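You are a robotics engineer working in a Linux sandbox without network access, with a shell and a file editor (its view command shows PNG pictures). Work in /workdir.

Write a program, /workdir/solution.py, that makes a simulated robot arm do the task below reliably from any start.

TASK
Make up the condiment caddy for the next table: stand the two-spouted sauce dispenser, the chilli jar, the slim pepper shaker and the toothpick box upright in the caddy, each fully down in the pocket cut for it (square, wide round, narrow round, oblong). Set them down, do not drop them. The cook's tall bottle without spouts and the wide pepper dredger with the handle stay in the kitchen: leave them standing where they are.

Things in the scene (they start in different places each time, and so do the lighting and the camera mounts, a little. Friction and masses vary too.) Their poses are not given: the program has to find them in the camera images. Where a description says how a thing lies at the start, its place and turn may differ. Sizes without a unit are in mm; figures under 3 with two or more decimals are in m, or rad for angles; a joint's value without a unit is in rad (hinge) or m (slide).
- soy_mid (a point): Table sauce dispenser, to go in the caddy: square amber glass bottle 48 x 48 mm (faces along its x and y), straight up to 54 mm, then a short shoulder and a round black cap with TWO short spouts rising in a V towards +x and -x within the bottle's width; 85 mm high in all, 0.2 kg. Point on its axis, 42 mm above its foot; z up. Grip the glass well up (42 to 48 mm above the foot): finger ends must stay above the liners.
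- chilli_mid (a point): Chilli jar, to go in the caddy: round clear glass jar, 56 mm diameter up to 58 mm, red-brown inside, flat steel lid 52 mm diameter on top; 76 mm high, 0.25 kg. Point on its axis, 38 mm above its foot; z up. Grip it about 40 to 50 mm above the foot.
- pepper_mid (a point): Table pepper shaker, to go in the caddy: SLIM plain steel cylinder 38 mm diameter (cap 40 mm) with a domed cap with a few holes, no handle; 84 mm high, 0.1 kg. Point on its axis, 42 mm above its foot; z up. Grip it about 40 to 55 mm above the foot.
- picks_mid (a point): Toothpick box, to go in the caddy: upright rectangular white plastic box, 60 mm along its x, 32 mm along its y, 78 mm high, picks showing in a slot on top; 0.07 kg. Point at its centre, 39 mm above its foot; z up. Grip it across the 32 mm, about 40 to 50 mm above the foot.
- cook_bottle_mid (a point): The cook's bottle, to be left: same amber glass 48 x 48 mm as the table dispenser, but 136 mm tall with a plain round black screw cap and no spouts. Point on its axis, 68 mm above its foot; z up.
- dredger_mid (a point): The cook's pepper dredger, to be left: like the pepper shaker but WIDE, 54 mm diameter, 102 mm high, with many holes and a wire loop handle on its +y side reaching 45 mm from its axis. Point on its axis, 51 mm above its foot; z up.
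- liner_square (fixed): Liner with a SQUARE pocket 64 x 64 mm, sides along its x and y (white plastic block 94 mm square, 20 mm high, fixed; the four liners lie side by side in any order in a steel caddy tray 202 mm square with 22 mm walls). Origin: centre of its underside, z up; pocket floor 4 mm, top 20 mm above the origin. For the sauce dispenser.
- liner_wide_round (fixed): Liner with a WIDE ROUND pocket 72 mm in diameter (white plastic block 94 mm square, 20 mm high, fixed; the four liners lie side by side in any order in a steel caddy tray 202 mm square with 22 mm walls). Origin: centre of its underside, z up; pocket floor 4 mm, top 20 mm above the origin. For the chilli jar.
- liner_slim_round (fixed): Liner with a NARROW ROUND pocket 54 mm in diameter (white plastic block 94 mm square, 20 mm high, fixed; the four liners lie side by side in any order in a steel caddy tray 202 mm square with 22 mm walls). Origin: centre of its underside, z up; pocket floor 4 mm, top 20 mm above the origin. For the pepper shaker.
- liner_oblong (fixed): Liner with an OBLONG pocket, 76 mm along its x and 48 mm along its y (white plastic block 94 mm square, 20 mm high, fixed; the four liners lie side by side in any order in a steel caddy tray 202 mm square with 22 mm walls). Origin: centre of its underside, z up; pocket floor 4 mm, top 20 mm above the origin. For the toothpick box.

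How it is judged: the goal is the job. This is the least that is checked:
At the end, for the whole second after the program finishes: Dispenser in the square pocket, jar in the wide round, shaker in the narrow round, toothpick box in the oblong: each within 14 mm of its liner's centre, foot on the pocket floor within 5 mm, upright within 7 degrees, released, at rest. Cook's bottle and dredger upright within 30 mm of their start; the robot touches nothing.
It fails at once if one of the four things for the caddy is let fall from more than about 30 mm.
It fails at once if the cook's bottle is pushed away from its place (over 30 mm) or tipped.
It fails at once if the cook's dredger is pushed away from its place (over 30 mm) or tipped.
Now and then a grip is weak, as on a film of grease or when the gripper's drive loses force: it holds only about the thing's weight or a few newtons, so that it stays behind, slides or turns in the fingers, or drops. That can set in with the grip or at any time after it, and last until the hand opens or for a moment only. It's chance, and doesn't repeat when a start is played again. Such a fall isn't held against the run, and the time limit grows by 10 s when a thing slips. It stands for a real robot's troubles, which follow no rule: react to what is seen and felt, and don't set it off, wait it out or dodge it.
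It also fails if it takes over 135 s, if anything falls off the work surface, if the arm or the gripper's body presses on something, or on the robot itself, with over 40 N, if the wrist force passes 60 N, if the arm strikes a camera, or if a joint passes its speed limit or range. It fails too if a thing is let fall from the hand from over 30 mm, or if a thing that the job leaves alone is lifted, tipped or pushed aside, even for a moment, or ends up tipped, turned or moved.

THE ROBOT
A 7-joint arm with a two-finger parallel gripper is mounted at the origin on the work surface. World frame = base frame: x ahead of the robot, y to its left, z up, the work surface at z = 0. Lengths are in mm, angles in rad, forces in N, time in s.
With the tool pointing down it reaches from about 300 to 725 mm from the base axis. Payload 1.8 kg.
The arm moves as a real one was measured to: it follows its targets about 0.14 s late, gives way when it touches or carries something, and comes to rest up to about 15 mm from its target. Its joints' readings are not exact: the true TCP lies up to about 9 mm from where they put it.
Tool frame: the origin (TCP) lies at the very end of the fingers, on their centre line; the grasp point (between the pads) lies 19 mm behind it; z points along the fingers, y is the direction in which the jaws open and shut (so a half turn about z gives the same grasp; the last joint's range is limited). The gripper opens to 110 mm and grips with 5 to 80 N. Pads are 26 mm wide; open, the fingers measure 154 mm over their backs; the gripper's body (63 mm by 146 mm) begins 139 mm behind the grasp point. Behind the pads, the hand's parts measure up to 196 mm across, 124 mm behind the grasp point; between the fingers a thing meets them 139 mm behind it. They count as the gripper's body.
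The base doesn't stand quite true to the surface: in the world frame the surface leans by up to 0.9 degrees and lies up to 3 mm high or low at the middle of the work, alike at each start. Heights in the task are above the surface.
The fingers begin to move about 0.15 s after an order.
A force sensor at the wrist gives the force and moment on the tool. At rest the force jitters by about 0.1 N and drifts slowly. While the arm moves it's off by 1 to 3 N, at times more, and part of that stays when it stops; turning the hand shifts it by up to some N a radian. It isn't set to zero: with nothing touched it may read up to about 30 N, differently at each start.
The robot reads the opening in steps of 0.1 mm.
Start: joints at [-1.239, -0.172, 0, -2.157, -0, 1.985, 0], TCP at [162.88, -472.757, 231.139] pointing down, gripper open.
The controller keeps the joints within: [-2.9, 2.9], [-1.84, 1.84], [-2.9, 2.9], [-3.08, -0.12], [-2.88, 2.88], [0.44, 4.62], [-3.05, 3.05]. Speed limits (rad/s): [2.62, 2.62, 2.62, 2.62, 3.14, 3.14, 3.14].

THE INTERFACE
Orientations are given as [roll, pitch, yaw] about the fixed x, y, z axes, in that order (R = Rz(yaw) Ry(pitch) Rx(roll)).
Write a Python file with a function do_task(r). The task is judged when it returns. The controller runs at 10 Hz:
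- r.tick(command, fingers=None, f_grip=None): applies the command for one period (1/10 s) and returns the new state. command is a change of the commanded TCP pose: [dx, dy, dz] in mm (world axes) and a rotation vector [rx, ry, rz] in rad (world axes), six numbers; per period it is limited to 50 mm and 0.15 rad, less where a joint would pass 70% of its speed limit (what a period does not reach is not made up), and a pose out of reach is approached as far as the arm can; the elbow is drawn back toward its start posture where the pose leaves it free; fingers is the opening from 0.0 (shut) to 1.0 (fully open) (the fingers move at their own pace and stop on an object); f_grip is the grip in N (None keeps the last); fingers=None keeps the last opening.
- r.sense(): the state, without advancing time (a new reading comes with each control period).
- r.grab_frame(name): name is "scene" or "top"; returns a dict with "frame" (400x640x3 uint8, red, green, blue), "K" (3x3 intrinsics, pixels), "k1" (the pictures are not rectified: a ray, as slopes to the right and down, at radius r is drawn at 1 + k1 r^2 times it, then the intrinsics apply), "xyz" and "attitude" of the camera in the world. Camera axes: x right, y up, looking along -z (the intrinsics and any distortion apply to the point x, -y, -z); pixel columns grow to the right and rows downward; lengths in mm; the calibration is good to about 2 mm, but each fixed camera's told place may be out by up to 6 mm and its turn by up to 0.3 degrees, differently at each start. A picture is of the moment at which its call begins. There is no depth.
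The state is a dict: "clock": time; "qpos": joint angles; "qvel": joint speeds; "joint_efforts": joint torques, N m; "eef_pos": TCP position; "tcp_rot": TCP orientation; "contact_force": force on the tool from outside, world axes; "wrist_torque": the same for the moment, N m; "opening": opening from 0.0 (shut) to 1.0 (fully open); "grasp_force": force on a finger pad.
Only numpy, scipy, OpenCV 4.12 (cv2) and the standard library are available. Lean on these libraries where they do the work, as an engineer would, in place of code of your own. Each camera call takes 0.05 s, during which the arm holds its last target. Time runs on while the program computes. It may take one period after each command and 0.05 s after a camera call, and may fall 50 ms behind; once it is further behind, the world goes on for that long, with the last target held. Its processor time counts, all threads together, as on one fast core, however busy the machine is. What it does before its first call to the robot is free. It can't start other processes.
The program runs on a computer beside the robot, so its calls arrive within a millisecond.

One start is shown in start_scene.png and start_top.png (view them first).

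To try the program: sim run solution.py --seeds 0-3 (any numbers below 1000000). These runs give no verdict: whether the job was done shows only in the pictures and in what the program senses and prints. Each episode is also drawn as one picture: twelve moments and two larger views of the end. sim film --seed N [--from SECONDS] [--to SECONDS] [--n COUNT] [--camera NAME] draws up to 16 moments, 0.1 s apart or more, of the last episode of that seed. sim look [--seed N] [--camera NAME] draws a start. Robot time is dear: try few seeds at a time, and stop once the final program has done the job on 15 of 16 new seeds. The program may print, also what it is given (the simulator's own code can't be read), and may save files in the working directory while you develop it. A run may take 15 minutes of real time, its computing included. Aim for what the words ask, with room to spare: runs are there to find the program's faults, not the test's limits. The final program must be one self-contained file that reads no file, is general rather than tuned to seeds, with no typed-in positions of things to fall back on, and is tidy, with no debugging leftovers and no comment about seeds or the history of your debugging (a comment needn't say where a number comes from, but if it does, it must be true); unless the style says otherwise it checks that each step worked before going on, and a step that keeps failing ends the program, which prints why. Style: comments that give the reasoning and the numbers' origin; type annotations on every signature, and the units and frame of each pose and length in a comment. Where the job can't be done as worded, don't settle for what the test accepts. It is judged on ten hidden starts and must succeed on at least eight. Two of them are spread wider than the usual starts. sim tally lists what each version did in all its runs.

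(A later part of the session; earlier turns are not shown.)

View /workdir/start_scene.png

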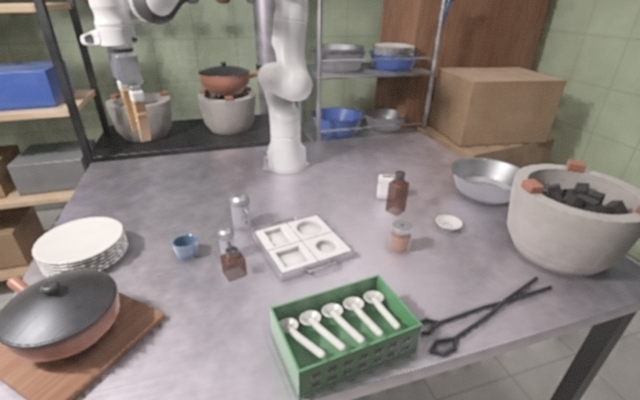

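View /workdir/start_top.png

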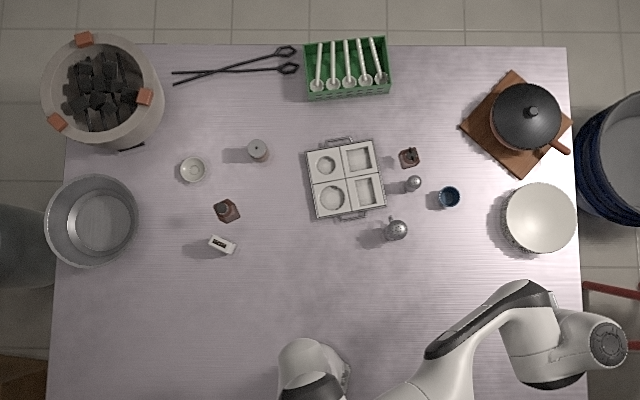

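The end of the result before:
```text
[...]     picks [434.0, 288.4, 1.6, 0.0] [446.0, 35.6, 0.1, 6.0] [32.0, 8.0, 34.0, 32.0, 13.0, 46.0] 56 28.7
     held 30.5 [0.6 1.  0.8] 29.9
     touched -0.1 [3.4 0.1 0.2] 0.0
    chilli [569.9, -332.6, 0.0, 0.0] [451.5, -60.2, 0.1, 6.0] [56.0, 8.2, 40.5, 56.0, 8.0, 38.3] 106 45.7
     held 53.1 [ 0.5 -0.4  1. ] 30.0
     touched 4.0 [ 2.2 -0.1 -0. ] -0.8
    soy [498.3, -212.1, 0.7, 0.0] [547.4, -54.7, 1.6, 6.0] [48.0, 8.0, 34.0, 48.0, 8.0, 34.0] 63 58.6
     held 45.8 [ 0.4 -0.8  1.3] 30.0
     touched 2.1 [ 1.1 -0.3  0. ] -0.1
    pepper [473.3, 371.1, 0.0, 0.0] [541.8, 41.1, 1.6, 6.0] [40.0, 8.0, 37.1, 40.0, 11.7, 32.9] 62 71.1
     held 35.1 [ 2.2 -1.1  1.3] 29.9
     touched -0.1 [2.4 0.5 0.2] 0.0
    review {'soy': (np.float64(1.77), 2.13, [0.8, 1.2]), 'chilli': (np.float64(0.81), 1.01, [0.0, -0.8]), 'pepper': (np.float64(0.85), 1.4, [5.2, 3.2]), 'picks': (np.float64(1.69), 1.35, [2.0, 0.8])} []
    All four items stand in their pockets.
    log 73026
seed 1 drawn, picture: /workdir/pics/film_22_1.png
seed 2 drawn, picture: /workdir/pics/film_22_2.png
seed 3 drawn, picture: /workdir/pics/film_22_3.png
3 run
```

```bash
cd /workdir; python3 - <<'E'
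s=open('p2.py').read()
a=s.index("    def shifts(");b=s.index("    def peaks(")
s=s[:a]+'''    def shifts(self, name: str, shape: Shape, xy: Array, offsets: Array) -> Array:
        """Pixel shifts for the camera `name` when `shape` is moved from `xy` by `offsets` (N x 2, mm)."""
        points = self.calibration.on_table(xy + np.vstack([[0, 0], offsets]), 0.6 * shape.size[2])
        pixels = self.calibration.cameras[name].project(points)
        return pixels[1:] - pixels[0]

    def refine(self, shape: Shape, pose: Array) -> tuple[Array, float]:
        """Best pose within about 10 mm of `pose`, and its score in the top picture.

        Until the fingers have been sighted, the cameras agree too little for the scene view to help.
        """
        views = VIEW_WEIGHTS if self.calibration.sightings else {"top": 1.0}
        for step in (2.0, 1.2, 0.4):
            offsets = square_grid(3 * step, step)
            # A step of turn moves the corners about as far as a step of place.
            turns = 1.5 * step / shape.radius * (np.arange(-2, 3) if shape.period else np.zeros(1))
            table = np.zeros((len(turns), len(offsets)))
            for (name, weight), (i, angle) in itertools.product(views.items(), enumerate(turns)):
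                template = self.template(name, shape, pose + [0, 0, angle, 0])
                template = template if step == 2 else template.edges_only()
                table[i] += weight * template.scores(self.cues[name], self.shifts(name, shape, pose[:2], offsets))
            i, j = np.unravel_index(table.argmax(), table.shape)
            pose = pose + [*offsets[j], turns[i], 0]
        return pose, self.template("top", shape, pose).score(self.cues["top"])

'''+s[b:]
s=s.replace("self.shifts(shape, centre, offsets)",'self.shifts("top", shape, centre, offsets)')
s=s.replace("NOTHING_THERE = ",'VIEW_WEIGHTS = {"top": 1.0, "scene": 0.7}  # the scene view is softer, and things hide each other in it\nNOTHING_THERE = ')
s=s.replace("both pictures; the scene view is softer and counts less.","both pictures.").replace("score + 0.7 * side_score",'score + VIEW_WEIGHTS["scene"] * side_score')
s=s.replace('''        before = [self.template(name, shape, find.pose).score(cues) for name, cues in self.first_cues.items()]
        return replace(find, score=find.score - np.maximum(before, 0) @ [0.7, 0.5])''','''        before = sum(weight * max(self.template(name, shape, find.pose).score(self.first_cues[name]), 0)
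                     for name, weight in VIEW_WEIGHTS.items())
        return replace(find, score=find.score - 0.7 * before)''').replace("whatever matched then already does not count","most of what matched then does not count")
open('p2.py','w').write(s)
s=open('p3.py').read()
s=s.replace('''            find.pose[:2] = calibration.from_top(pixel, find.shape.size[2] / 2)[:2]
''','''            find.pose[:2] = calibration.from_top(pixel, find.shape.size[2] / 2)[:2]
            find.pose = eyes.refine(find.shape, find.pose)[0]
''').replace('caddy = eyes.refine(CADDY, things.pop("caddy").pose)[0]','caddy = things.pop("caddy").pose')
s=s.replace('''        lost = [name for name, find in checked.items()
                if find.score < 0.6 * self.at_first[name].score or apart(find.pose, things[name].pose) > 10]
''','''        # How well an item can match at all differs from item to item and with the light.
        lost = [name for name, find in checked.items()
                if find.score < 0.4 * self.at_first[name].score or apart(find.pose, things[name].pose) > 10]
''')
s=s.replace('''        best = max(finds, key=lambda find: find.score)
''','''        free = [find for find in finds[1:] if all(distance_to(other.shape, other.pose, find.pose[None])[0] > 10
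                                                  for other in self.layout.things.values())]
        best = max([expected, *free], key=lambda find: find.score)
''').replace("        finds = [expected]\n","        finds = []\n").replace("finds[1:]","finds")
s=s.replace("if best.score < NOTHING_THERE:","if best.score < 0.35:  # a place where nothing has changed scores less than 0.25")
open('p3.py','w').write(s)
E
cat p1.py p2.py p3.py > v.py
cat > rev.py <<'E'
from v import *
import pickle,sys
for k in sys.argv[1:]:
    log,fr=pickle.load(open(f'data/run{k}.pkl','rb'))
    class F:
        i=0
        def grab_frame(s,n): s.i+=1;return fr[s.i-1][1]
        def sense(s): return fr[s.i][2]
        def tick(s,*a): return fr[s.i][2]
    r=F();old=Eyes.refine;D=[]
    def ref(s,sh,p):
        q=old(s,sh,p)
        if s.calibration.sightings:D.append((q[0]-p)[:2].round(1).tolist())
        return q
    Eyes.refine=ref;j=Job(r);Eyes.refine=old;print(k,dict(zip(list(j.layout.things)+['caddy'],D)))
    print('  empty',[round(float(j.match(n,SHAPES[n],p).score),2) for n,p in j.layout.pockets.items()],'first',[round(float(j.at_first[n].score),2) for n in POCKETS])
    r.i=len(fr)-8;j.eyes.look()
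    print('  full',[(round(float(f.score),2),(f.pose-p)[:2].round(1).tolist()) for n,p in j.layout.pockets.items() for f in [j.match(n,SHAPES[n],p)]])
    print('  vacated',[round(float(j.match(n,SHAPES[n],j.at_first[n].pose).score),2) for n in POCKETS])
E
python3 rev.py 46464 44277 73026 63041 47018
cat > knock.py <<'E'

# dev only: lay an item over before starting, to exercise the recovery
_run=Job.run
def _knock(self):
    arm,L,point=self.arm,self.layout,self.calibration.on_table
    name,spot,yaw,axis=KNOCK[int(self.calibration.told['top'].xyz[0]*1000)%100000]
    f=L.things[name];g=max((g for g in L.grasps(name,f.pose,L.others(name)) if g.width==f.shape.size[1]),key=lambda g:g.merit)
    arm.jaws=g.width+2*g.gap;arm.move(point(f.pose[:2],SAFE_HEIGHT),pointing_down(half_turns_off(g.yaw)));arm.settle(10,10)
    arm.move(point(f.pose[:2],100));arm.settle(4,10);self.lift(name,g,150)
    spot=np.array(spot,float);R=pointing_down(yaw)*Rotation.from_rotvec(axis)
    arm.move(point(spot,170),R);arm.settle(10,10);arm.move(point(spot,55));arm.lower_until_touch(12);arm.jaws=100.;self.in_hand=None;arm.hold(6)
    print('laid at',arm.state['clock']);self.review();_run(self)
Job.run=_knock
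KNOCK={46464:('picks',(400,-250),1.0,(.6,0,0)),73026:('soy',(660,60),1.,(0,.8,0)),44277:('pepper',(480,80),.3,(0,-.6,0)),63041:('chilli',(470,60),1.,(0,.85,0))}
E
```

```text
46464 {'soy': [0.0, 0.0], 'cook_bottle': [0.0, 0.0], 'picks': [0.0, 0.4], 'chilli': [0.4, 0.0], 'pepper': [0.0, 0.0], 'dredger': [0.8, -0.8], 'cup': [2.4, -2.0], 'dish': [0.0, -0.4], 'caddy': [2.8, -3.6]}
  empty [0.21, 0.17, 0.21, 0.23] first [2.11, 1.07, 1.32, 1.68]
  full [(1.71, [2.4, 4.0]), (0.82, [0.8, 3.6]), (0.62, [3.6, 2.0]), (1.41, [3.2, -1.2])]
  vacated [0.16, 0.1, 0.07, 0.08]
44277 {'soy': [0.0, 0.0], 'cook_bottle': [0.0, 0.0], 'picks': [-0.4, 0.0], 'chilli': [0.0, 0.0], 'pepper': [-2.4, 3.2], 'dredger': [0.0, 0.0], 'cup': [-2.4, -0.8], 'dish': [0.4, 0.0], 'caddy': [-2.8, 0.4]}
  empty [0.2, 0.2, 0.24, 0.2] first [2.02, 1.2, 0.93, 2.02]
  full [(1.44, [0.8, -1.2]), (0.71, [0.8, 0.4]), (0.62, [-2.8, -2.0]), (1.64, [-1.6, 0.4])]
  vacated [0.26, 0.41, 0.08, 0.22]
73026 {'soy': [0.0, 0.0], 'cook_bottle': [0.0, 0.0], 'picks': [-0.4, 0.0], 'chilli': [0.0, 0.0], 'pepper': [0.4, 0.0], 'dredger': [0.4, -0.8], 'cup': [-0.4, 0.4], 'dish': [0.4, -0.4], 'caddy': [2.4, 2.4]}
  empty [0.25, 0.17, 0.31, 0.12] first [2.13, 1.01, 1.4, 1.35]
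  full [(1.74, [0.0, 0.8]), (0.81, [-0.4, -0.8]), (0.85, [0.8, 3.2]), (1.68, [1.2, 0.4])]
  vacated [0.07, 0.05, 0.23, 0.17]
63041 {'soy': [0.4, 0.0], 'cook_bottle': [0.4, 0.0], 'picks': [0.4, 0.0], 'chilli': [-0.8, 0.0], 'pepper': [0.0, -0.4], 'dredger': [0.0, 0.0], 'cup': [-1.6, 0.4], 'dish': [0.0, -3.6], 'caddy': [-1.6, 0.4]}
  empty [0.16, 0.2, 0.24, 0.12] first [2.1, 0.99, 1.44, 1.69]
  full [(1.67, [3.2, 1.6]), (0.71, [1.6, 1.6]), (0.84, [-6.0, 2.4]), (1.71, [0.4, 0.8])]
  vacated [0.09, 0.02, 0.05, 0.02]
47018 {'soy': [0.4, 0.0], 'cook_bottle': [0.0, 0.8], 'picks': [0.0, 0.0], 'chilli': [0.4, 0.0], 'pepper': [0.0, 0.0], 'dredger': [0.0, -0.4], 'cup': [0.0, 0.0], 'dish': [0.0, 0.0], 'caddy': [-2.4, 0.4]}
  empty [0.23, 0.27, 0.25, 0.09] first [2.05, 1.14, 1.39, 1.73]
  full [(1.43, [1.6, -0.8]), (0.79, [4.0, 0.4]), (0.95, [2.8, 0.8]), (1.88, [-2.4, -0.4])]
  vacated [0.1, 0.01, 0.18, 0.27]
```

```bash
cd /workdir; sed -i 's/(660,60)/(560,190)/' knock.py; sed -i 's/a place where nothing has changed scores less than 0.25/a place where nothing has changed scores up to about 0.3/' p3.py; cat p1.py p2.py p3.py wrap.py knock.py > dev.py; sim run dev.py --seeds 1-4 | sed 's/np.float64//g'
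```

```text
seed 1: ran (116.22 s, 10.47 s of it while the program computed)
  peaks (forces smoothed over 0.04 s; joint_speed as a share of its limit): {'wrist_N': 6.23, 'joint_speed': 0.52}
  printed:
     held 30.5 [1.  0.1 1.1] 30.0
    laid at 28.0917
    review {'soy': (2.11, 2.11, [0.0, 0.0]), 'chilli': (1.06, 1.07, [-0.4, -1.6]), 'pepper': (1.3, 1.32, [0.0, 0.0]), 'picks': (0.12, 1.68, [1.2, 10.8])} ['picks']
    search picks [((78, 60, 32), [430.5, -269.1, 5.7, 0.0], 1.03), ((78, 60, 32), [428.3, -271.7, 5.7, 0.0], 0.99), ((78, 60, 32), [426.9, -266.7, 8.8, 0.0], 0.82), ((78, 60, 32), [427.1, -271.7, 8.7, 0.0], 0.65)]
    cal [0.5, -0.6, 0.9, -1.0, -0.8, 0.0, -0.6, 0.4, 0.6, -0.1, 0.8, -0.3, 0.1, 0.8, 0.1, -1.4, -0.8, -0.9, -0.0, -0.5, 0.3, 0.5] [0.2, 0.3, 0.4, 0.1, 0.1, 0.1, 0.1, 0.6, 0.0, 1.4, 0.3, 0.3]
     held 58.0 [-1.1  0.4 -0.3] 30.0
     stand [372. -75.] 38.10355246827947 4.825878216721754 13.913916317708086
    review {'soy': (2.1, 2.11, [0.0, 0.0]), 'chilli': (1.06, 1.07, [0.0, -0.4]), 'pepper': (1.3, 1.32, [0.0, 0.0]), 'picks': (1.67, 1.68, [1.2, 0.0])} []
    picks [373.6, -75.5, 3.0, 0.0] [556.0, 162.8, 0.3, 6.0] [32.0, 13.0, 46.0, 32.0, 8.0, 35.9] 56 54.7
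     held 31.4 [0.7 0.2 0.5] 9.1
    Gripping again: the grip on picks went weak
     held 31.2 [-0.1 -0.  -0.6] 13.0
    Gripping again: the grip on picks went weak
     held 30.5 [-0.1  0.1 -1.6] 30.0
     touched 1.2 [ 1.3 -1.3 -0. ] 0.0
    chilli [349.8, 403.9, 0.0, 0.0] [585.7, 71.5, 0.3, 6.0] [56.0, 8.0, 34.0, 56.0, 8.0, 34.5] 106 72.9
     held 52.4 [1.1 0.3 0.8] 30.0
     touched 2.7 [1.1 1.8 0.1] 0.0
    soy [522.9, 413.5, 0.8, 0.0] [494.4, 41.9, 0.3, 6.0] [48.0, 11.5, 43.2, 48.0, 8.0, 34.0] 108 85.7
     held 45.8 [0.8 0.5 1.6] 30.0
     touched 1.6 [ 2.   0.3 -0. ] 0.0
    pepper [675.4, 162.9, 0.0, 0.0] [464.7, 133.2, 1.9, 6.0] [40.0, 8.0, 20.8, 40.0, 11.7, 34.1] 107 99.9
     held 35.0 [ 0.7 -0.5  1.7] 30.3
     touched 0.1 [0.8 1.3 0.2] 0.0
    review {'soy': (1.74, 2.11, [0.8, 0.0]), 'chilli': (0.84, 1.07, [0.8, 3.6]), 'pepper': (0.65, 1.32, [-6.0, 5.6]), 'picks': (1.43, 1.68, [1.6, -2.0])} []
    All four items stand in their pockets.
    log 46464
seed 2: ran (113.73 s, 8.88 s of it while the program computed)
  peaks (forces smoothed over 0.04 s; joint_speed as a share of its limit): {'wrist_N': 6.86, 'joint_speed': 0.65}
  printed:
     held 35.9 [-0.  -0.1  0.9] 30.0
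    laid at 27.45
    review {'soy': (1.93, 2.02, [-0.4, -0.4]), 'chilli': (1.11, 1.2, [-2.0, 0.0]), 'pepper': (0.09, 0.93, [-0.4, 4.8]), 'picks': (1.98, 2.02, [0.0, -0.4])} ['pepper']
    search pepper [((84, 40, 40), [520.5, 91.5, 0.4, 0.0], 0.67), ((84, 40, 40), [518.1, 89.5, 3.5, 0.0], 0.62), ((84, 40, 40), [503.9, 72.5, 3.4, 0.0], 0.59), ((40, 40, 84), [489.1, 87.5, 0.0, 0.0], 0.53)]
    cal [-0.2, 0.0, -0.1, 0.1, 0.4, 0.2, 1.5, -0.1, 0.2, -0.9, -0.2, -0.5, -0.1, 0.5, -0.1, -1.3, -0.8, -0.7, -0.0, -0.0, 0.4, 0.4] [0.2, 0.2, 0.2, 1.4, 0.2, 0.1, 0.5, 1.6, 0.7, 0.8, 0.1, 0.1]
     held 35.2 [-0.6  2.3  0.3] 29.9
     stand [549. 111.] 9.606046840936097 9.268115844616663 61.145390943115274
    review {'soy': (1.93, 2.02, [0.0, 0.0]), 'chilli': (1.08, 1.2, [2.4, 0.4]), 'pepper': (1.08, 0.93, [-1.2, 2.4]), 'picks': (1.98, 2.02, [0.0, 0.0])} []
    soy [590.1, 398.9, 0.7, 0.0] [497.9, -62.8, 2.9, 6.0] [48.0, 8.0, 34.0, 48.0, 8.0, 40.2] 123 53.4
     held 47.0 [0.5 0.3 1.8] 11.4
    Gripping again: the grip on soy went weak
     held 45.8 [-0.3 -0.2  0.1] 30.0
     touched 0.7 [ 1.8  0.1 -0. ] 0.0
    picks [679.9, -187.9, 1.0, 0.0] [470.6, -154.8, 2.9, 6.0] [60.0, 6.7, 14.1, 60.0, 8.0, 37.4] 56 70.9
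     held 58.3 [ 0.5 -0.3  1.3] 30.0
     touched -0.1 [ 2.8 -2.1  0.1] 0.0
    chilli [453.3, 208.4, 0.0, 0.0] [562.6, -182.1, 1.3, 6.0] [56.0, 8.0, 37.3, 56.0, 8.0, 34.4] 121 84.0
     held 52.5 [0.9 0.2 0.5] 30.0
     touched 3.0 [1.6 0.9 0.2] 0.0
    pepper [547.6, 113.7, 1.8, 0.0] [590.0, -90.1, 2.9, 6.0] [40.0, 13.0, 46.0, 40.0, 9.9, 32.3] 62 97.4
     held 35.1 [ 1.  -0.4  1.2] 30.5
     touched 1.5 [0.7 0.7 0. ] 0.0
    review {'soy': (1.5, 2.02, [0.8, -0.8]), 'chilli': (0.74, 1.2, [3.6, 2.8]), 'pepper': (0.4, 0.93, [-6.4, 2.4]), 'picks': (1.63, 2.02, [1.6, -0.8])} []
    All four items stand in their pockets.
    log 44277
seed 3: ran (91.38 s, 9.33 s of it while the program computed)
  peaks (forces smoothed over 0.04 s; joint_speed as a share of its limit): {'wrist_N': 7.74, 'joint_speed': 0.61}
  printed:
     held 45.8 [1.1 0.5 1.3] 30.0
    laid at 27.6917
    review {'soy': (0.07, 2.13, [6.4, 2.8]), 'chilli': (1.01, 1.01, [-0.4, 0.0]), 'pepper': (1.42, 1.4, [0.0, 0.0]), 'picks': (1.35, 1.35, [0.0, 0.0])} ['soy']
    search soy [((48, 48, 85), [552.9, 176.1, 1.0, 0.0], 1.67), ((85, 48, 48), [542.9, 160.3, 4.1, 0.0], 1.64), ((85, 48, 48), [559.7, 187.1, 1.0, 0.0], 1.36), ((85, 48, 48), [567.1, 167.5, 5.7, 0.0], 1.31)]
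    cal [0.2, 0.7, -0.2, 1.0, -0.2, 0.2, 1.1, 0.1, 1.0, -0.6, 0.4, -0.5, -0.4, 0.7, -0.4, -1.4, -0.6, -0.7, 0.0, -0.2, -0.2, -0.3] [0.3, 0.4, 0.4, 0.1, 0.9, 0.2, 0.3, 1.5, 0.4, 1.1, 0.5, 0.6]
    picks [433.9, 288.8, 1.6, 0.0] [446.3, 35.6, 0.1, 6.0] [32.0, 8.0, 34.0, 32.0, 13.0, 46.0] 56 31.5
     held 30.5 [0.8 0.4 1. ] 29.9
     touched -0.1 [3.4 0.  0.2] 0.0
    chilli [569.4, -332.5, 0.0, 0.0] [451.9, -60.2, 0.1, 6.0] [56.0, 8.0, 40.4, 56.0, 8.0, 37.7] 56 47.3
     held 53.1 [ 0.6 -0.4  1. ] 30.0
     touched 0.6 [ 4.6  1.  -0. ] 0.0
    soy [552.9, 176.1, 1.0, 0.0] [547.7, -54.7, 1.6, 6.0] [48.0, 13.0, 45.5, 48.0, 8.0, 34.0] 63 60.2
     held 45.7 [ 1.1 -0.7  1.2] 30.0
     touched 10.9 [ 1.6  0.4 -0.2] 0.0
     touched 6.8 [-0.6  0.   0.2] 0.0
    pepper [470.0, 428.2, 0.0, 0.0] [542.2, 41.2, 1.6, 6.0] [40.0, 8.0, 34.0, 40.0, 11.7, 33.8] 62 74.1
     held 35.9 [0.6 0.6 1.4] 30.0
     touched -0.3 [0.7 0.3 0.1] 0.0
    review {'soy': (1.48, 2.13, [3.2, -0.8]), 'chilli': (0.67, 1.01, [3.6, 1.2]), 'pepper': (0.86, 1.4, [1.6, 1.2]), 'picks': (1.68, 1.35, [1.6, 0.8])} []
    All four items stand in their pockets.
    log 73026
seed 4: ran (124.0 s, 9.7 s of it while the program computed)
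  peaks (forces smoothed over 0.04 s; joint_speed as a share of its limit): {'wrist_N': 7.8, 'joint_speed': 0.71}
  printed:
     held 53.0 [-1.   0.1  1.5] 30.0
    Gripping again: chilli slid down in the fingers
     held 53.0 [0.6 0.3 1.8] 30.0
    laid at 36.5167
    review {'soy': (2.08, 2.1, [0.0, 0.4]), 'chilli': (0.04, 0.99, [2.4, -1.6]), 'pepper': (1.43, 1.44, [0.0, 0.0]), 'picks': (1.66, 1.69, [-0.4, 0.0])} ['chilli']
    search chilli [((76, 56, 56), [459.1, 35.1, 4.2, 0.0], 1.07), ((76, 56, 56), [479.5, 62.1, 0.9, 0.0], 0.83), ((76, 56, 56), [481.3, 36.7, 5.5, 0.0], 0.69), ((56, 56, 76), [464.5, 52.3, 0.0, 0.0], 0.68)]
    cal [0.7, -0.1, 0.8, -0.5, -0.8, 0.7, 0.3, -0.2, -1.3, 0.4, -1.0, -0.2, -0.5, 0.2, -0.5, -0.9, -0.3, -0.8, 0.0, 0.1, 0.5, 0.3] [0.3, 0.3, 0.8, 0.3, 0.2, 0.4, 0.5, 0.4, 0.1, 0.2, 0.8, 0.8]
     held 52.9 [ 1.5 -0.9  0.2] 30.0
     stand [265. 273.] 37.33601741970804 18.15259110040648 140.09886911117016
    review {'soy': (2.11, 2.1, [0.0, -0.4]), 'chilli': (0.79, 0.99, [1.6, -4.8]), 'pepper': (1.44, 1.44, [0.0, 0.0]), 'picks': (1.67, 1.69, [0.0, 0.0])} []
    picks [553.8, -346.8, 1.2, 0.0] [669.0, -69.8, 2.8, 6.0] [60.0, 5.0, 9.7, 60.0, 8.0, 34.0] 121 64.3
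     held 58.3 [ 0.3 -0.8  0.4] 30.0
     touched 1.6 [ 0.5 -0.3 -0. ] 0.0
    soy [663.4, 193.5, 0.4, 0.0] [577.3, -41.6, 2.8, 6.0] [48.0, 13.0, 46.0, 48.0, 8.0, 36.5] 63 79.6
     held 45.8 [-0.3  0.2  1.6] 30.0
     touched 0.4 [ 3.5  0.7 -0. ] 0.0
    chilli [266.3, 267.8, -0.8, 0.0] [549.1, -133.4, 1.3, 6.0] [56.0, 13.0, 46.0, 56.0, 13.0, 44.6] 111 93.1
     held 53.2 [0.4 0.9 0.5] 30.0
     touched 2.2 [1.4 1.2 0. ] 0.0
    pepper [449.8, -277.9, 0.0, 0.0] [640.9, -161.6, 2.8, 6.0] [40.0, 8.0, 34.0, 40.0, 11.7, 35.4] 67 106.9
     held 35.9 [ 0.8 -0.2  1.1] 30.0
     touched 1.9 [-1.3  0.5  0.1] 0.0
    review {'soy': (1.7, 2.1, [4.4, 0.8]), 'chilli': (0.62, 0.99, [0.4, 3.2]), 'pepper': (0.74, 1.44, [-5.6, 3.6]), 'picks': (1.71, 1.69, [-4.0, -1.2])} []
    All four items stand in their pockets.
    log 63041
seed 1 drawn, picture: /workdir/pics/film_26_1.png
seed 2 drawn, picture: /workdir/pics/film_26_2.png
seed 3 drawn, picture: /workdir/pics/film_26_3.png
seed 4 drawn, picture: /workdir/pics/film_26_4.png
4 run
```

```bash
cd /workdir; sim tally | tail -3; sim film --seed 4 --from 14 --to 62 --n 16; python3 endv.py 46464 44277 73026 63041; cat > mid.py <<'E'
import sys,pickle
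from com import *
L=[]
for k,t,xy in eval(sys.argv[1]):
    log,fr=pickle.load(open(f'data/run{k}.pkl','rb'));col=[]
    for n in('top','scene'):
        fs=[f for m,f,s in fr if m==n and s['clock']>t][:4];a=np.mean([f['frame'] for f in fs],0,dtype=np.float32)
        p=proj(fs[0],[*xy,30]);a=cv2.resize(cv2.getRectSubPix(a,(80,70),tuple(map(float,p))),None,fx=6,fy=6,interpolation=cv2.INTER_CUBIC)
        col.append(np.clip(a*130/np.median(a),0,255).astype(np.uint8))
    L.append(np.vstack(col))
cv2.imwrite('t.png',np.hstack(L)[...,::-1])
E
python3 mid.py '[(46464,28.2,(430,-269)),(44277,27.5,(520,91)),(73026,27.7,(553,176)),(63041,36.6,(459,35))]'; python3 show.py 63041 18.5 26 | cut -c1-140
```

View /workdir/t.png

View /workdir/s.png

```text
version 7, dev.py: 3 runs, on seeds 1-3; peak wrist force 8 N, highest fall 0 mm, largest shift of a thing to be left alone 0 mm
version 8, dev.py: 4 runs, on seeds 1-4; peak wrist force 8 N, highest fall 2 mm, largest shift of a thing to be left alone 0 mm
The program as it stands hasn't run.
picture: /workdir/pics/part_0_4.png
18.6 [615.8 345.9  68.2] [-1.0 -0.7 11.7] [ 0.6  0.4 -7.3] F [-5.9 -0.5 -1.4] op 72.1 gf 0.0
18.7 [615.8 345.9  60.8] [-2.5 -1.8 13.3] [ 1.0  0.7 -7.4] F [-5.5 -0.2 -1.5] op 72.1 gf 0.0
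18.8 [615.8 345.9  53.4] [-3.3 -2.3 14.7] [ 1.0  0.7 -7.6] F [-5.0 -0.5 -1.0] op 72.1 gf 0.0
18.9 [615.8 345.9  46.1] [-3.3 -2.3 15.4] [ 0.8  0.6 -6.9] F [-5.5 -1.1 -1.6] op 72.1 gf 0.0
19.0 [615.8 345.9  39.4] [-2.8 -1.9 14.7] [ 0.6  0.4 -5.4] F [-4.8 -1.1 -1.5] op 72.1 gf 0.0
19.1 [615.8 345.9  34.2] [-2.2 -1.4 12.3] [ 0.5  0.3 -3.9] F [-4.9 -0.5 -2.2] op 72.1 gf 0.0
19.2 [615.8 345.9  30.5] [-1.8 -1.2  9.0] [ 0.5  0.3 -2.4] F [-4.2 -0.5 -2.0] op 72.1 gf 0.0
19.3 [615.8 345.9  28.2] [-1.6 -1.0  5.9] [ 0.5  0.3 -0.9] F [-5.0 -0.9 -2.3] op 72.1 gf 0.0
19.4 [615.8 345.9  27.5] [-1.5 -0.9  3.2] [ 0.4  0.3 -0.8] F [-4.9 -0.5 -1.7] op 72.1 gf 0.0
19.5 [615.8 345.9  27.5] [-1.3 -0.8  1.8] [0.0 0.0 0.0] F [-5.1 -0.3 -1.7] op 72.1 gf 0.0
19.6 [615.8 345.9  27.5] [-1.1 -0.7  1.6] [0.0 0.0 0.0] F [-4.6 -0.8 -1.4] op 67.6 gf 0.0
19.7 [615.8 345.9  27.5] [-1.0 -0.5  1.6] [0.0 0.0 0.0] F [-4.9 -0.5 -1.4] op 60.5 gf 0.0
19.8 [615.8 345.9  27.5] [-1.0 -0.5  1.6] [0.0 0.0 0.0] F [-5.0  0.1 -1.7] op 53.3 gf 18.3
19.9 [615.8 345.9  27.5] [-1.0  0.0  1.6] [0.0 0.0 0.0] F [-5.2 -0.7 -0.4] op 53.0 gf 30.0
20.0 [615.8 345.9  27.5] [-0.9  0.1  1.6] [0.0 0.0 0.0] F [-5.5 -0.9  0.7] op 53.0 gf 30.0
20.1 [615.8 345.9  27.5] [-1.0  0.1  1.5] [ 0.1 -0.0  1.1] F [-5.6 -1.1  0.8] op 53.0 gf 30.0
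20.2 [615.8 345.9  28.9] [-0.9  0.1  0.2] [ 0.1 -0.0  3.9] F [-5.4 -0.8 -0.4] op 53.0 gf 30.0
20.3 [615.8 345.9  32.9] [-0.9  0.1 -3.8] [ 0.1 -0.0  6.6] F [-4.9 -0.4 -3.5] op 53.0 gf 30.0
20.4 [615.8 345.9  39.7] [ -0.7   0.1 -10.5] [ 0.1 -0.0  9.6] F [-5.1 -1.1 -3.9] op 53.0 gf 30.0
20.5 [615.8 345.9  49.2] [  0.1   0.2 -19.3] [-0.0 -0.0 12.9] F [-5.0 -0.6 -4.4] op 53.0 gf 30.0
20.6 [615.8 345.9  61.3] [  1.6   0.7 -27.8] [-0.2 -0.1 16.0] F [-4.7 -1.2 -5.6] op 53.0 gf 30.0
20.7 [615.8 345.9  76.2] [  2.7   1.0 -33.9] [-0.4 -0.1 18.8] F [-5.4  0.0 -4.1] op 53.0 gf 30.0
20.8 [615.8 345.9  93.8] [  3.4   1.2 -37.1] [-0.4 -0.2 19.9] F [-4.7 -1.8 -5.4] op 53.0 gf 30.0
20.9 [615.8 345.9 112.7] [  3.7   1.3 -37.1] [-0.5 -0.2 18.1] F [-4.8 -0.8 -5.1] op 53.0 gf 30.0
21.0 [615.8 345.9 130.3] [  3.6   1.3 -33.2] [-0.4 -0.1 15.0] F [-4.7 -0.3 -3.9] op 53.0 gf 30.0
21.1 [615.8 345.9 145.2] [  3.1   1.1 -26.8] [-0.3 -0.1 12.0] F [-4.9 -0.6 -3.7] op 53.0 gf 30.0
21.2 [615.8 345.9 157.4] [  2.3   0.8 -20.5] [-0.3 -0.1  9.3] F [-5.4 -0.9 -2.9] op 53.0 gf 30.0
21.3 [615.8 345.9 166.9] [  1.6   0.6 -15.7] [-0.2 -0.1  6.7] F [-5.6  0.2 -3.4] op 53.0 gf 30.0
21.4 [615.8 345.9 173.6] [  1.1   0.4 -12.4] [-0.1 -0.0  4.2] F [-5.2 -0.0 -3.5] op 53.0 gf 30.0
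21.5 [615.8 345.9 177.7] [ 1.0  0.3 -9.9] [-0.1 -0.0  1.8] F [-4.4 -0.5 -3.7] op 53.0 gf 30.0
21.6 [615.8 345.9 179.0] [ 1.2  0.4 -7.4] [0.0 0.0 0.0] F [-5.3 -0.3 -3.5] op 53.0 gf 30.0
21.7 [615.8 345.9 179.0] [ 1.3  0.5 -5.4] [0.0 0.0 0.0] F [-4.8 -0.3 -3.8] op 53.0 gf 30.0
21.9 [615.8 345.9 179.0] [ 1.3  0.5 -4.8] [0.0 0.0 0.0] F [-4.8 -0.4 -4.0] op 53.0 gf 30.0
22.0 [615.8 345.9 179.0] [ 1.1  0.4 -4.9] [-0.6 -0.2 -2.5] F [-4.8 -0.7 -3.6] op 53.0 gf 30.0
22.1 [615.8 345.9 176.0] [ 1.0  0.4 -1.9] [-0.3 -0.1 -2.6] F [-4.6 -0.6 -3.8] op 53.0 gf 30.0
22.2 [615.8 345.9 173.0] [1.0 0.4 1.1] [-0.2 -0.1 -2.7] F [-4.6 -0.3 -3.8] op 53.0 gf 30.0
22.3 [615.8 345.9 170.0] [0.9 0.5 4.0] [-0.2 -0.1 -2.9] F [-4.1 -0.4 -4.1] op 53.0 gf 30.0
22.4 [615.8 345.9 167.0] [0.4 0.3 6.4] [-0.0 -0.0 -3.1] F [-3.3 -0.3 -4.2] op 53.0 gf 30.0
22.5 [615.8 345.9 164.0] [-0.9 -0.4  7.6] [ 0.6  0.3 -3.2] F [-5.1 -0.3 -3.9] op 53.0 gf 30.0
22.6 [615.8 345.9 161.0] [-2.1 -1.1  7.9] [ 0.8  0.5 -3.2] F [-4.4 -0.8 -4.4] op 53.0 gf 30.0
22.7 [615.8 345.9 158.0] [-2.2 -1.2  7.8] [ 0.5  0.3 -3.2] F [-4.7 -0.5 -4.0] op 53.0 gf 30.0
22.8 [615.8 345.9 155.0] [-1.7 -0.9  7.4] [ 0.3  0.1 -3.2] F [-5.4 -0.5 -3.1] op 53.0 gf 30.0
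22.9 [615.8 345.9 152.0] [-1.1 -0.6  6.9] [ 0.2  0.1 -3.1] F [-4.9 -0.9 -3.8] op 53.0 gf 30.0
23.0 [615.8 345.9 149.0] [-0.6 -0.3  6.4] [ 0.2  0.1 -3.1] F [-4.5 -0.8 -4.0] op 53.0 gf 30.0
23.1 [615.8 345.9 146.0] [-0.4 -0.2  6.1] [ 0.1  0.1 -3.1] F [-4.8 -0.8 -4.2] op 53.0 gf 30.0
23.2 [615.8 345.9 143.0] [-0.2 -0.1  6.0] [ 0.1  0.0 -3.1] F [-4.8 -0.3 -3.9] op 53.0 gf 30.0
23.3 [615.8 345.9 140.0] [-0.1 -0.1  6.0] [ 0.0  0.0 -3.1] F [-4.5 -0.5 -3.4] op 53.0 gf 30.0
23.4 [615.8 345.9 137.0] [-0.1 -0.0  6.1] [ 0.0  0.0 -3.1] F [-4.9 -0.7 -4.1] op 53.0 gf 30.0
23.5 [615.8 345.9 134.0] [-0.1 -0.1  6.1] [ 0.1  0.0 -3.1] F [-4.9 -0.6 -3.9] op 53.0 gf 30.0
23.6 [615.8 345.9 131.0] [-0.2 -0.1  6.0] [ 0.1  0.0 -3.1] F [-4.5 -0.8 -4.4] op 53.0 gf 30.0
23.7 [615.8 345.9 128.0] [-0.2 -0.1  6.0] [ 0.0  0.0 -3.1] F [-5.2 -1.0 -3.8] op 53.0 gf 30.0
23.8 [615.8 345.9 125.0] [-0.2 -0.1  5.9] [ 0.0  0.0 -3.1] F [-4.5 -0.7 -3.7] op 53.0 gf 30.0
23.9 [615.8 345.9 122.0] [-0.2 -0.1  5.8] [ 0.0  0.0 -3.1] F [-4.5 -0.8 -3.6] op 53.0 gf 30.0
24.0 [615.8 345.9 119.0] [-0.1 -0.1  5.7] [ 0.0  0.0 -3.1] F [-4.7 -0.9 -4.3] op 53.0 gf 30.0
24.1 [615.8 345.9 116.0] [-0.1 -0.1  5.7] [ 0.0  0.0 -3.1] F [-3.9 -0.6 -3.4] op 53.0 gf 30.0
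24.2 [615.8 345.9 113.0] [-0.1 -0.0  5.6] [ 0.0  0.0 -3.0] F [-4.3 -0.2 -4.0] op 53.0 gf 30.0
24.3 [615.8 345.9 110.0] [-0.1 -0.0  5.6] [ 0.0  0.0 -3.0] F [-4.9 -0.8 -4.2] op 53.0 gf 30.0
24.4 [615.8 345.9 107.0] [-0.1 -0.0  5.6] [ 0.0  0.0 -3.0] F [-4.7 -0.5 -3.9] op 53.0 gf 30.0
24.5 [615.8 345.9 104.0] [-0.1 -0.0  5.5] [ 0.0  0.0 -3.0] F [-4.2 -0.7 -4.2] op 53.0 gf 30.0
24.6 [615.8 345.9 101.0] [-0.1 -0.0  5.5] [ 0.0  0.0 -3.0] F [-4.7  0.1 -4.0] op 53.0 gf 30.0
24.7 [615.8 345.9  98.0] [-0.1 -0.0  5.5] [ 0.0  0.0 -3.0] F [-4.8 -0.1 -4.3] op 53.0 gf 30.0
24.8 [615.8 345.9  95.0] [-0.1 -0.0  5.5] [ 0.0  0.0 -3.0] F [-3.8 -0.8 -3.5] op 53.0 gf 30.0
24.9 [615.8 345.9  92.0] [-0.1 -0.0  5.4] [ 0.0  0.0 -3.0] F [-4.9 -0.9 -3.6] op 53.0 gf 30.0
25.0 [615.8 345.9  89.0] [-0.1 -0.0  5.4] [ 0.0 -0.0 -3.0] F [-5.0 -1.2 -4.2] op 53.0 gf 30.0
25.1 [615.8 345.9  86.0] [-0.1 -0.0  5.4] [ 0.0  0.0 -3.0] F [-4.4 -1.0 -4.4] op 53.0 gf 30.0
25.2 [615.8 345.9  83.0] [-0.1 -0.0  5.4] [ 0.0  0.0 -3.0] F [-5.1 -0.6 -3.8] op 53.0 gf 30.0
25.3 [615.8 345.9  80.0] [-0.1 -0.0  5.4] [ 0.0  0.0 -3.0] F [-4.3 -0.2 -4.2] op 53.0 gf 30.0
25.4 [615.8 345.9  77.0] [-0.1 -0.0  5.3] [ 0.0  0.0 -3.0] F [-4.5 -0.8 -3.8] op 53.0 gf 30.0
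25.5 [615.8 345.9  74.0] [-0.1 -0.0  5.3] [ 0.0  0.0 -3.0] F [-5.1 -0.9 -4.5] op 53.0 gf 30.0
25.6 [615.8 345.9  71.0] [-0.1 -0.0  5.3] [ 0.0 -0.0 -3.0] F [-4.4 -1.3 -3.9] op 53.0 gf 30.0
25.7 [615.8 345.9  68.0] [-0.1 -0.0  5.3] [ 0.0  0.0 -3.0] F [-4.5 -0.9 -4.2] op 53.0 gf 30.0
25.8 [615.8 345.9  65.0] [-0.1 -0.0  5.3] [ 0.0  0.0 -3.0] F [-5.4 -0.8 -3.6] op 53.0 gf 30.0
25.9 [615.8 345.9  62.0] [-0.1  0.0  5.3] [ 0.0 -0.0 -3.0] F [-4.6 -0.9 -4.2] op 53.0 gf 30.0
26.0 [615.8 345.9  59.0] [-0.1  0.0  5.3] [ 0.0 -0.0 -3.0] F [-4.4 -0.9 -3.7] op 53.0 gf 30.0
```

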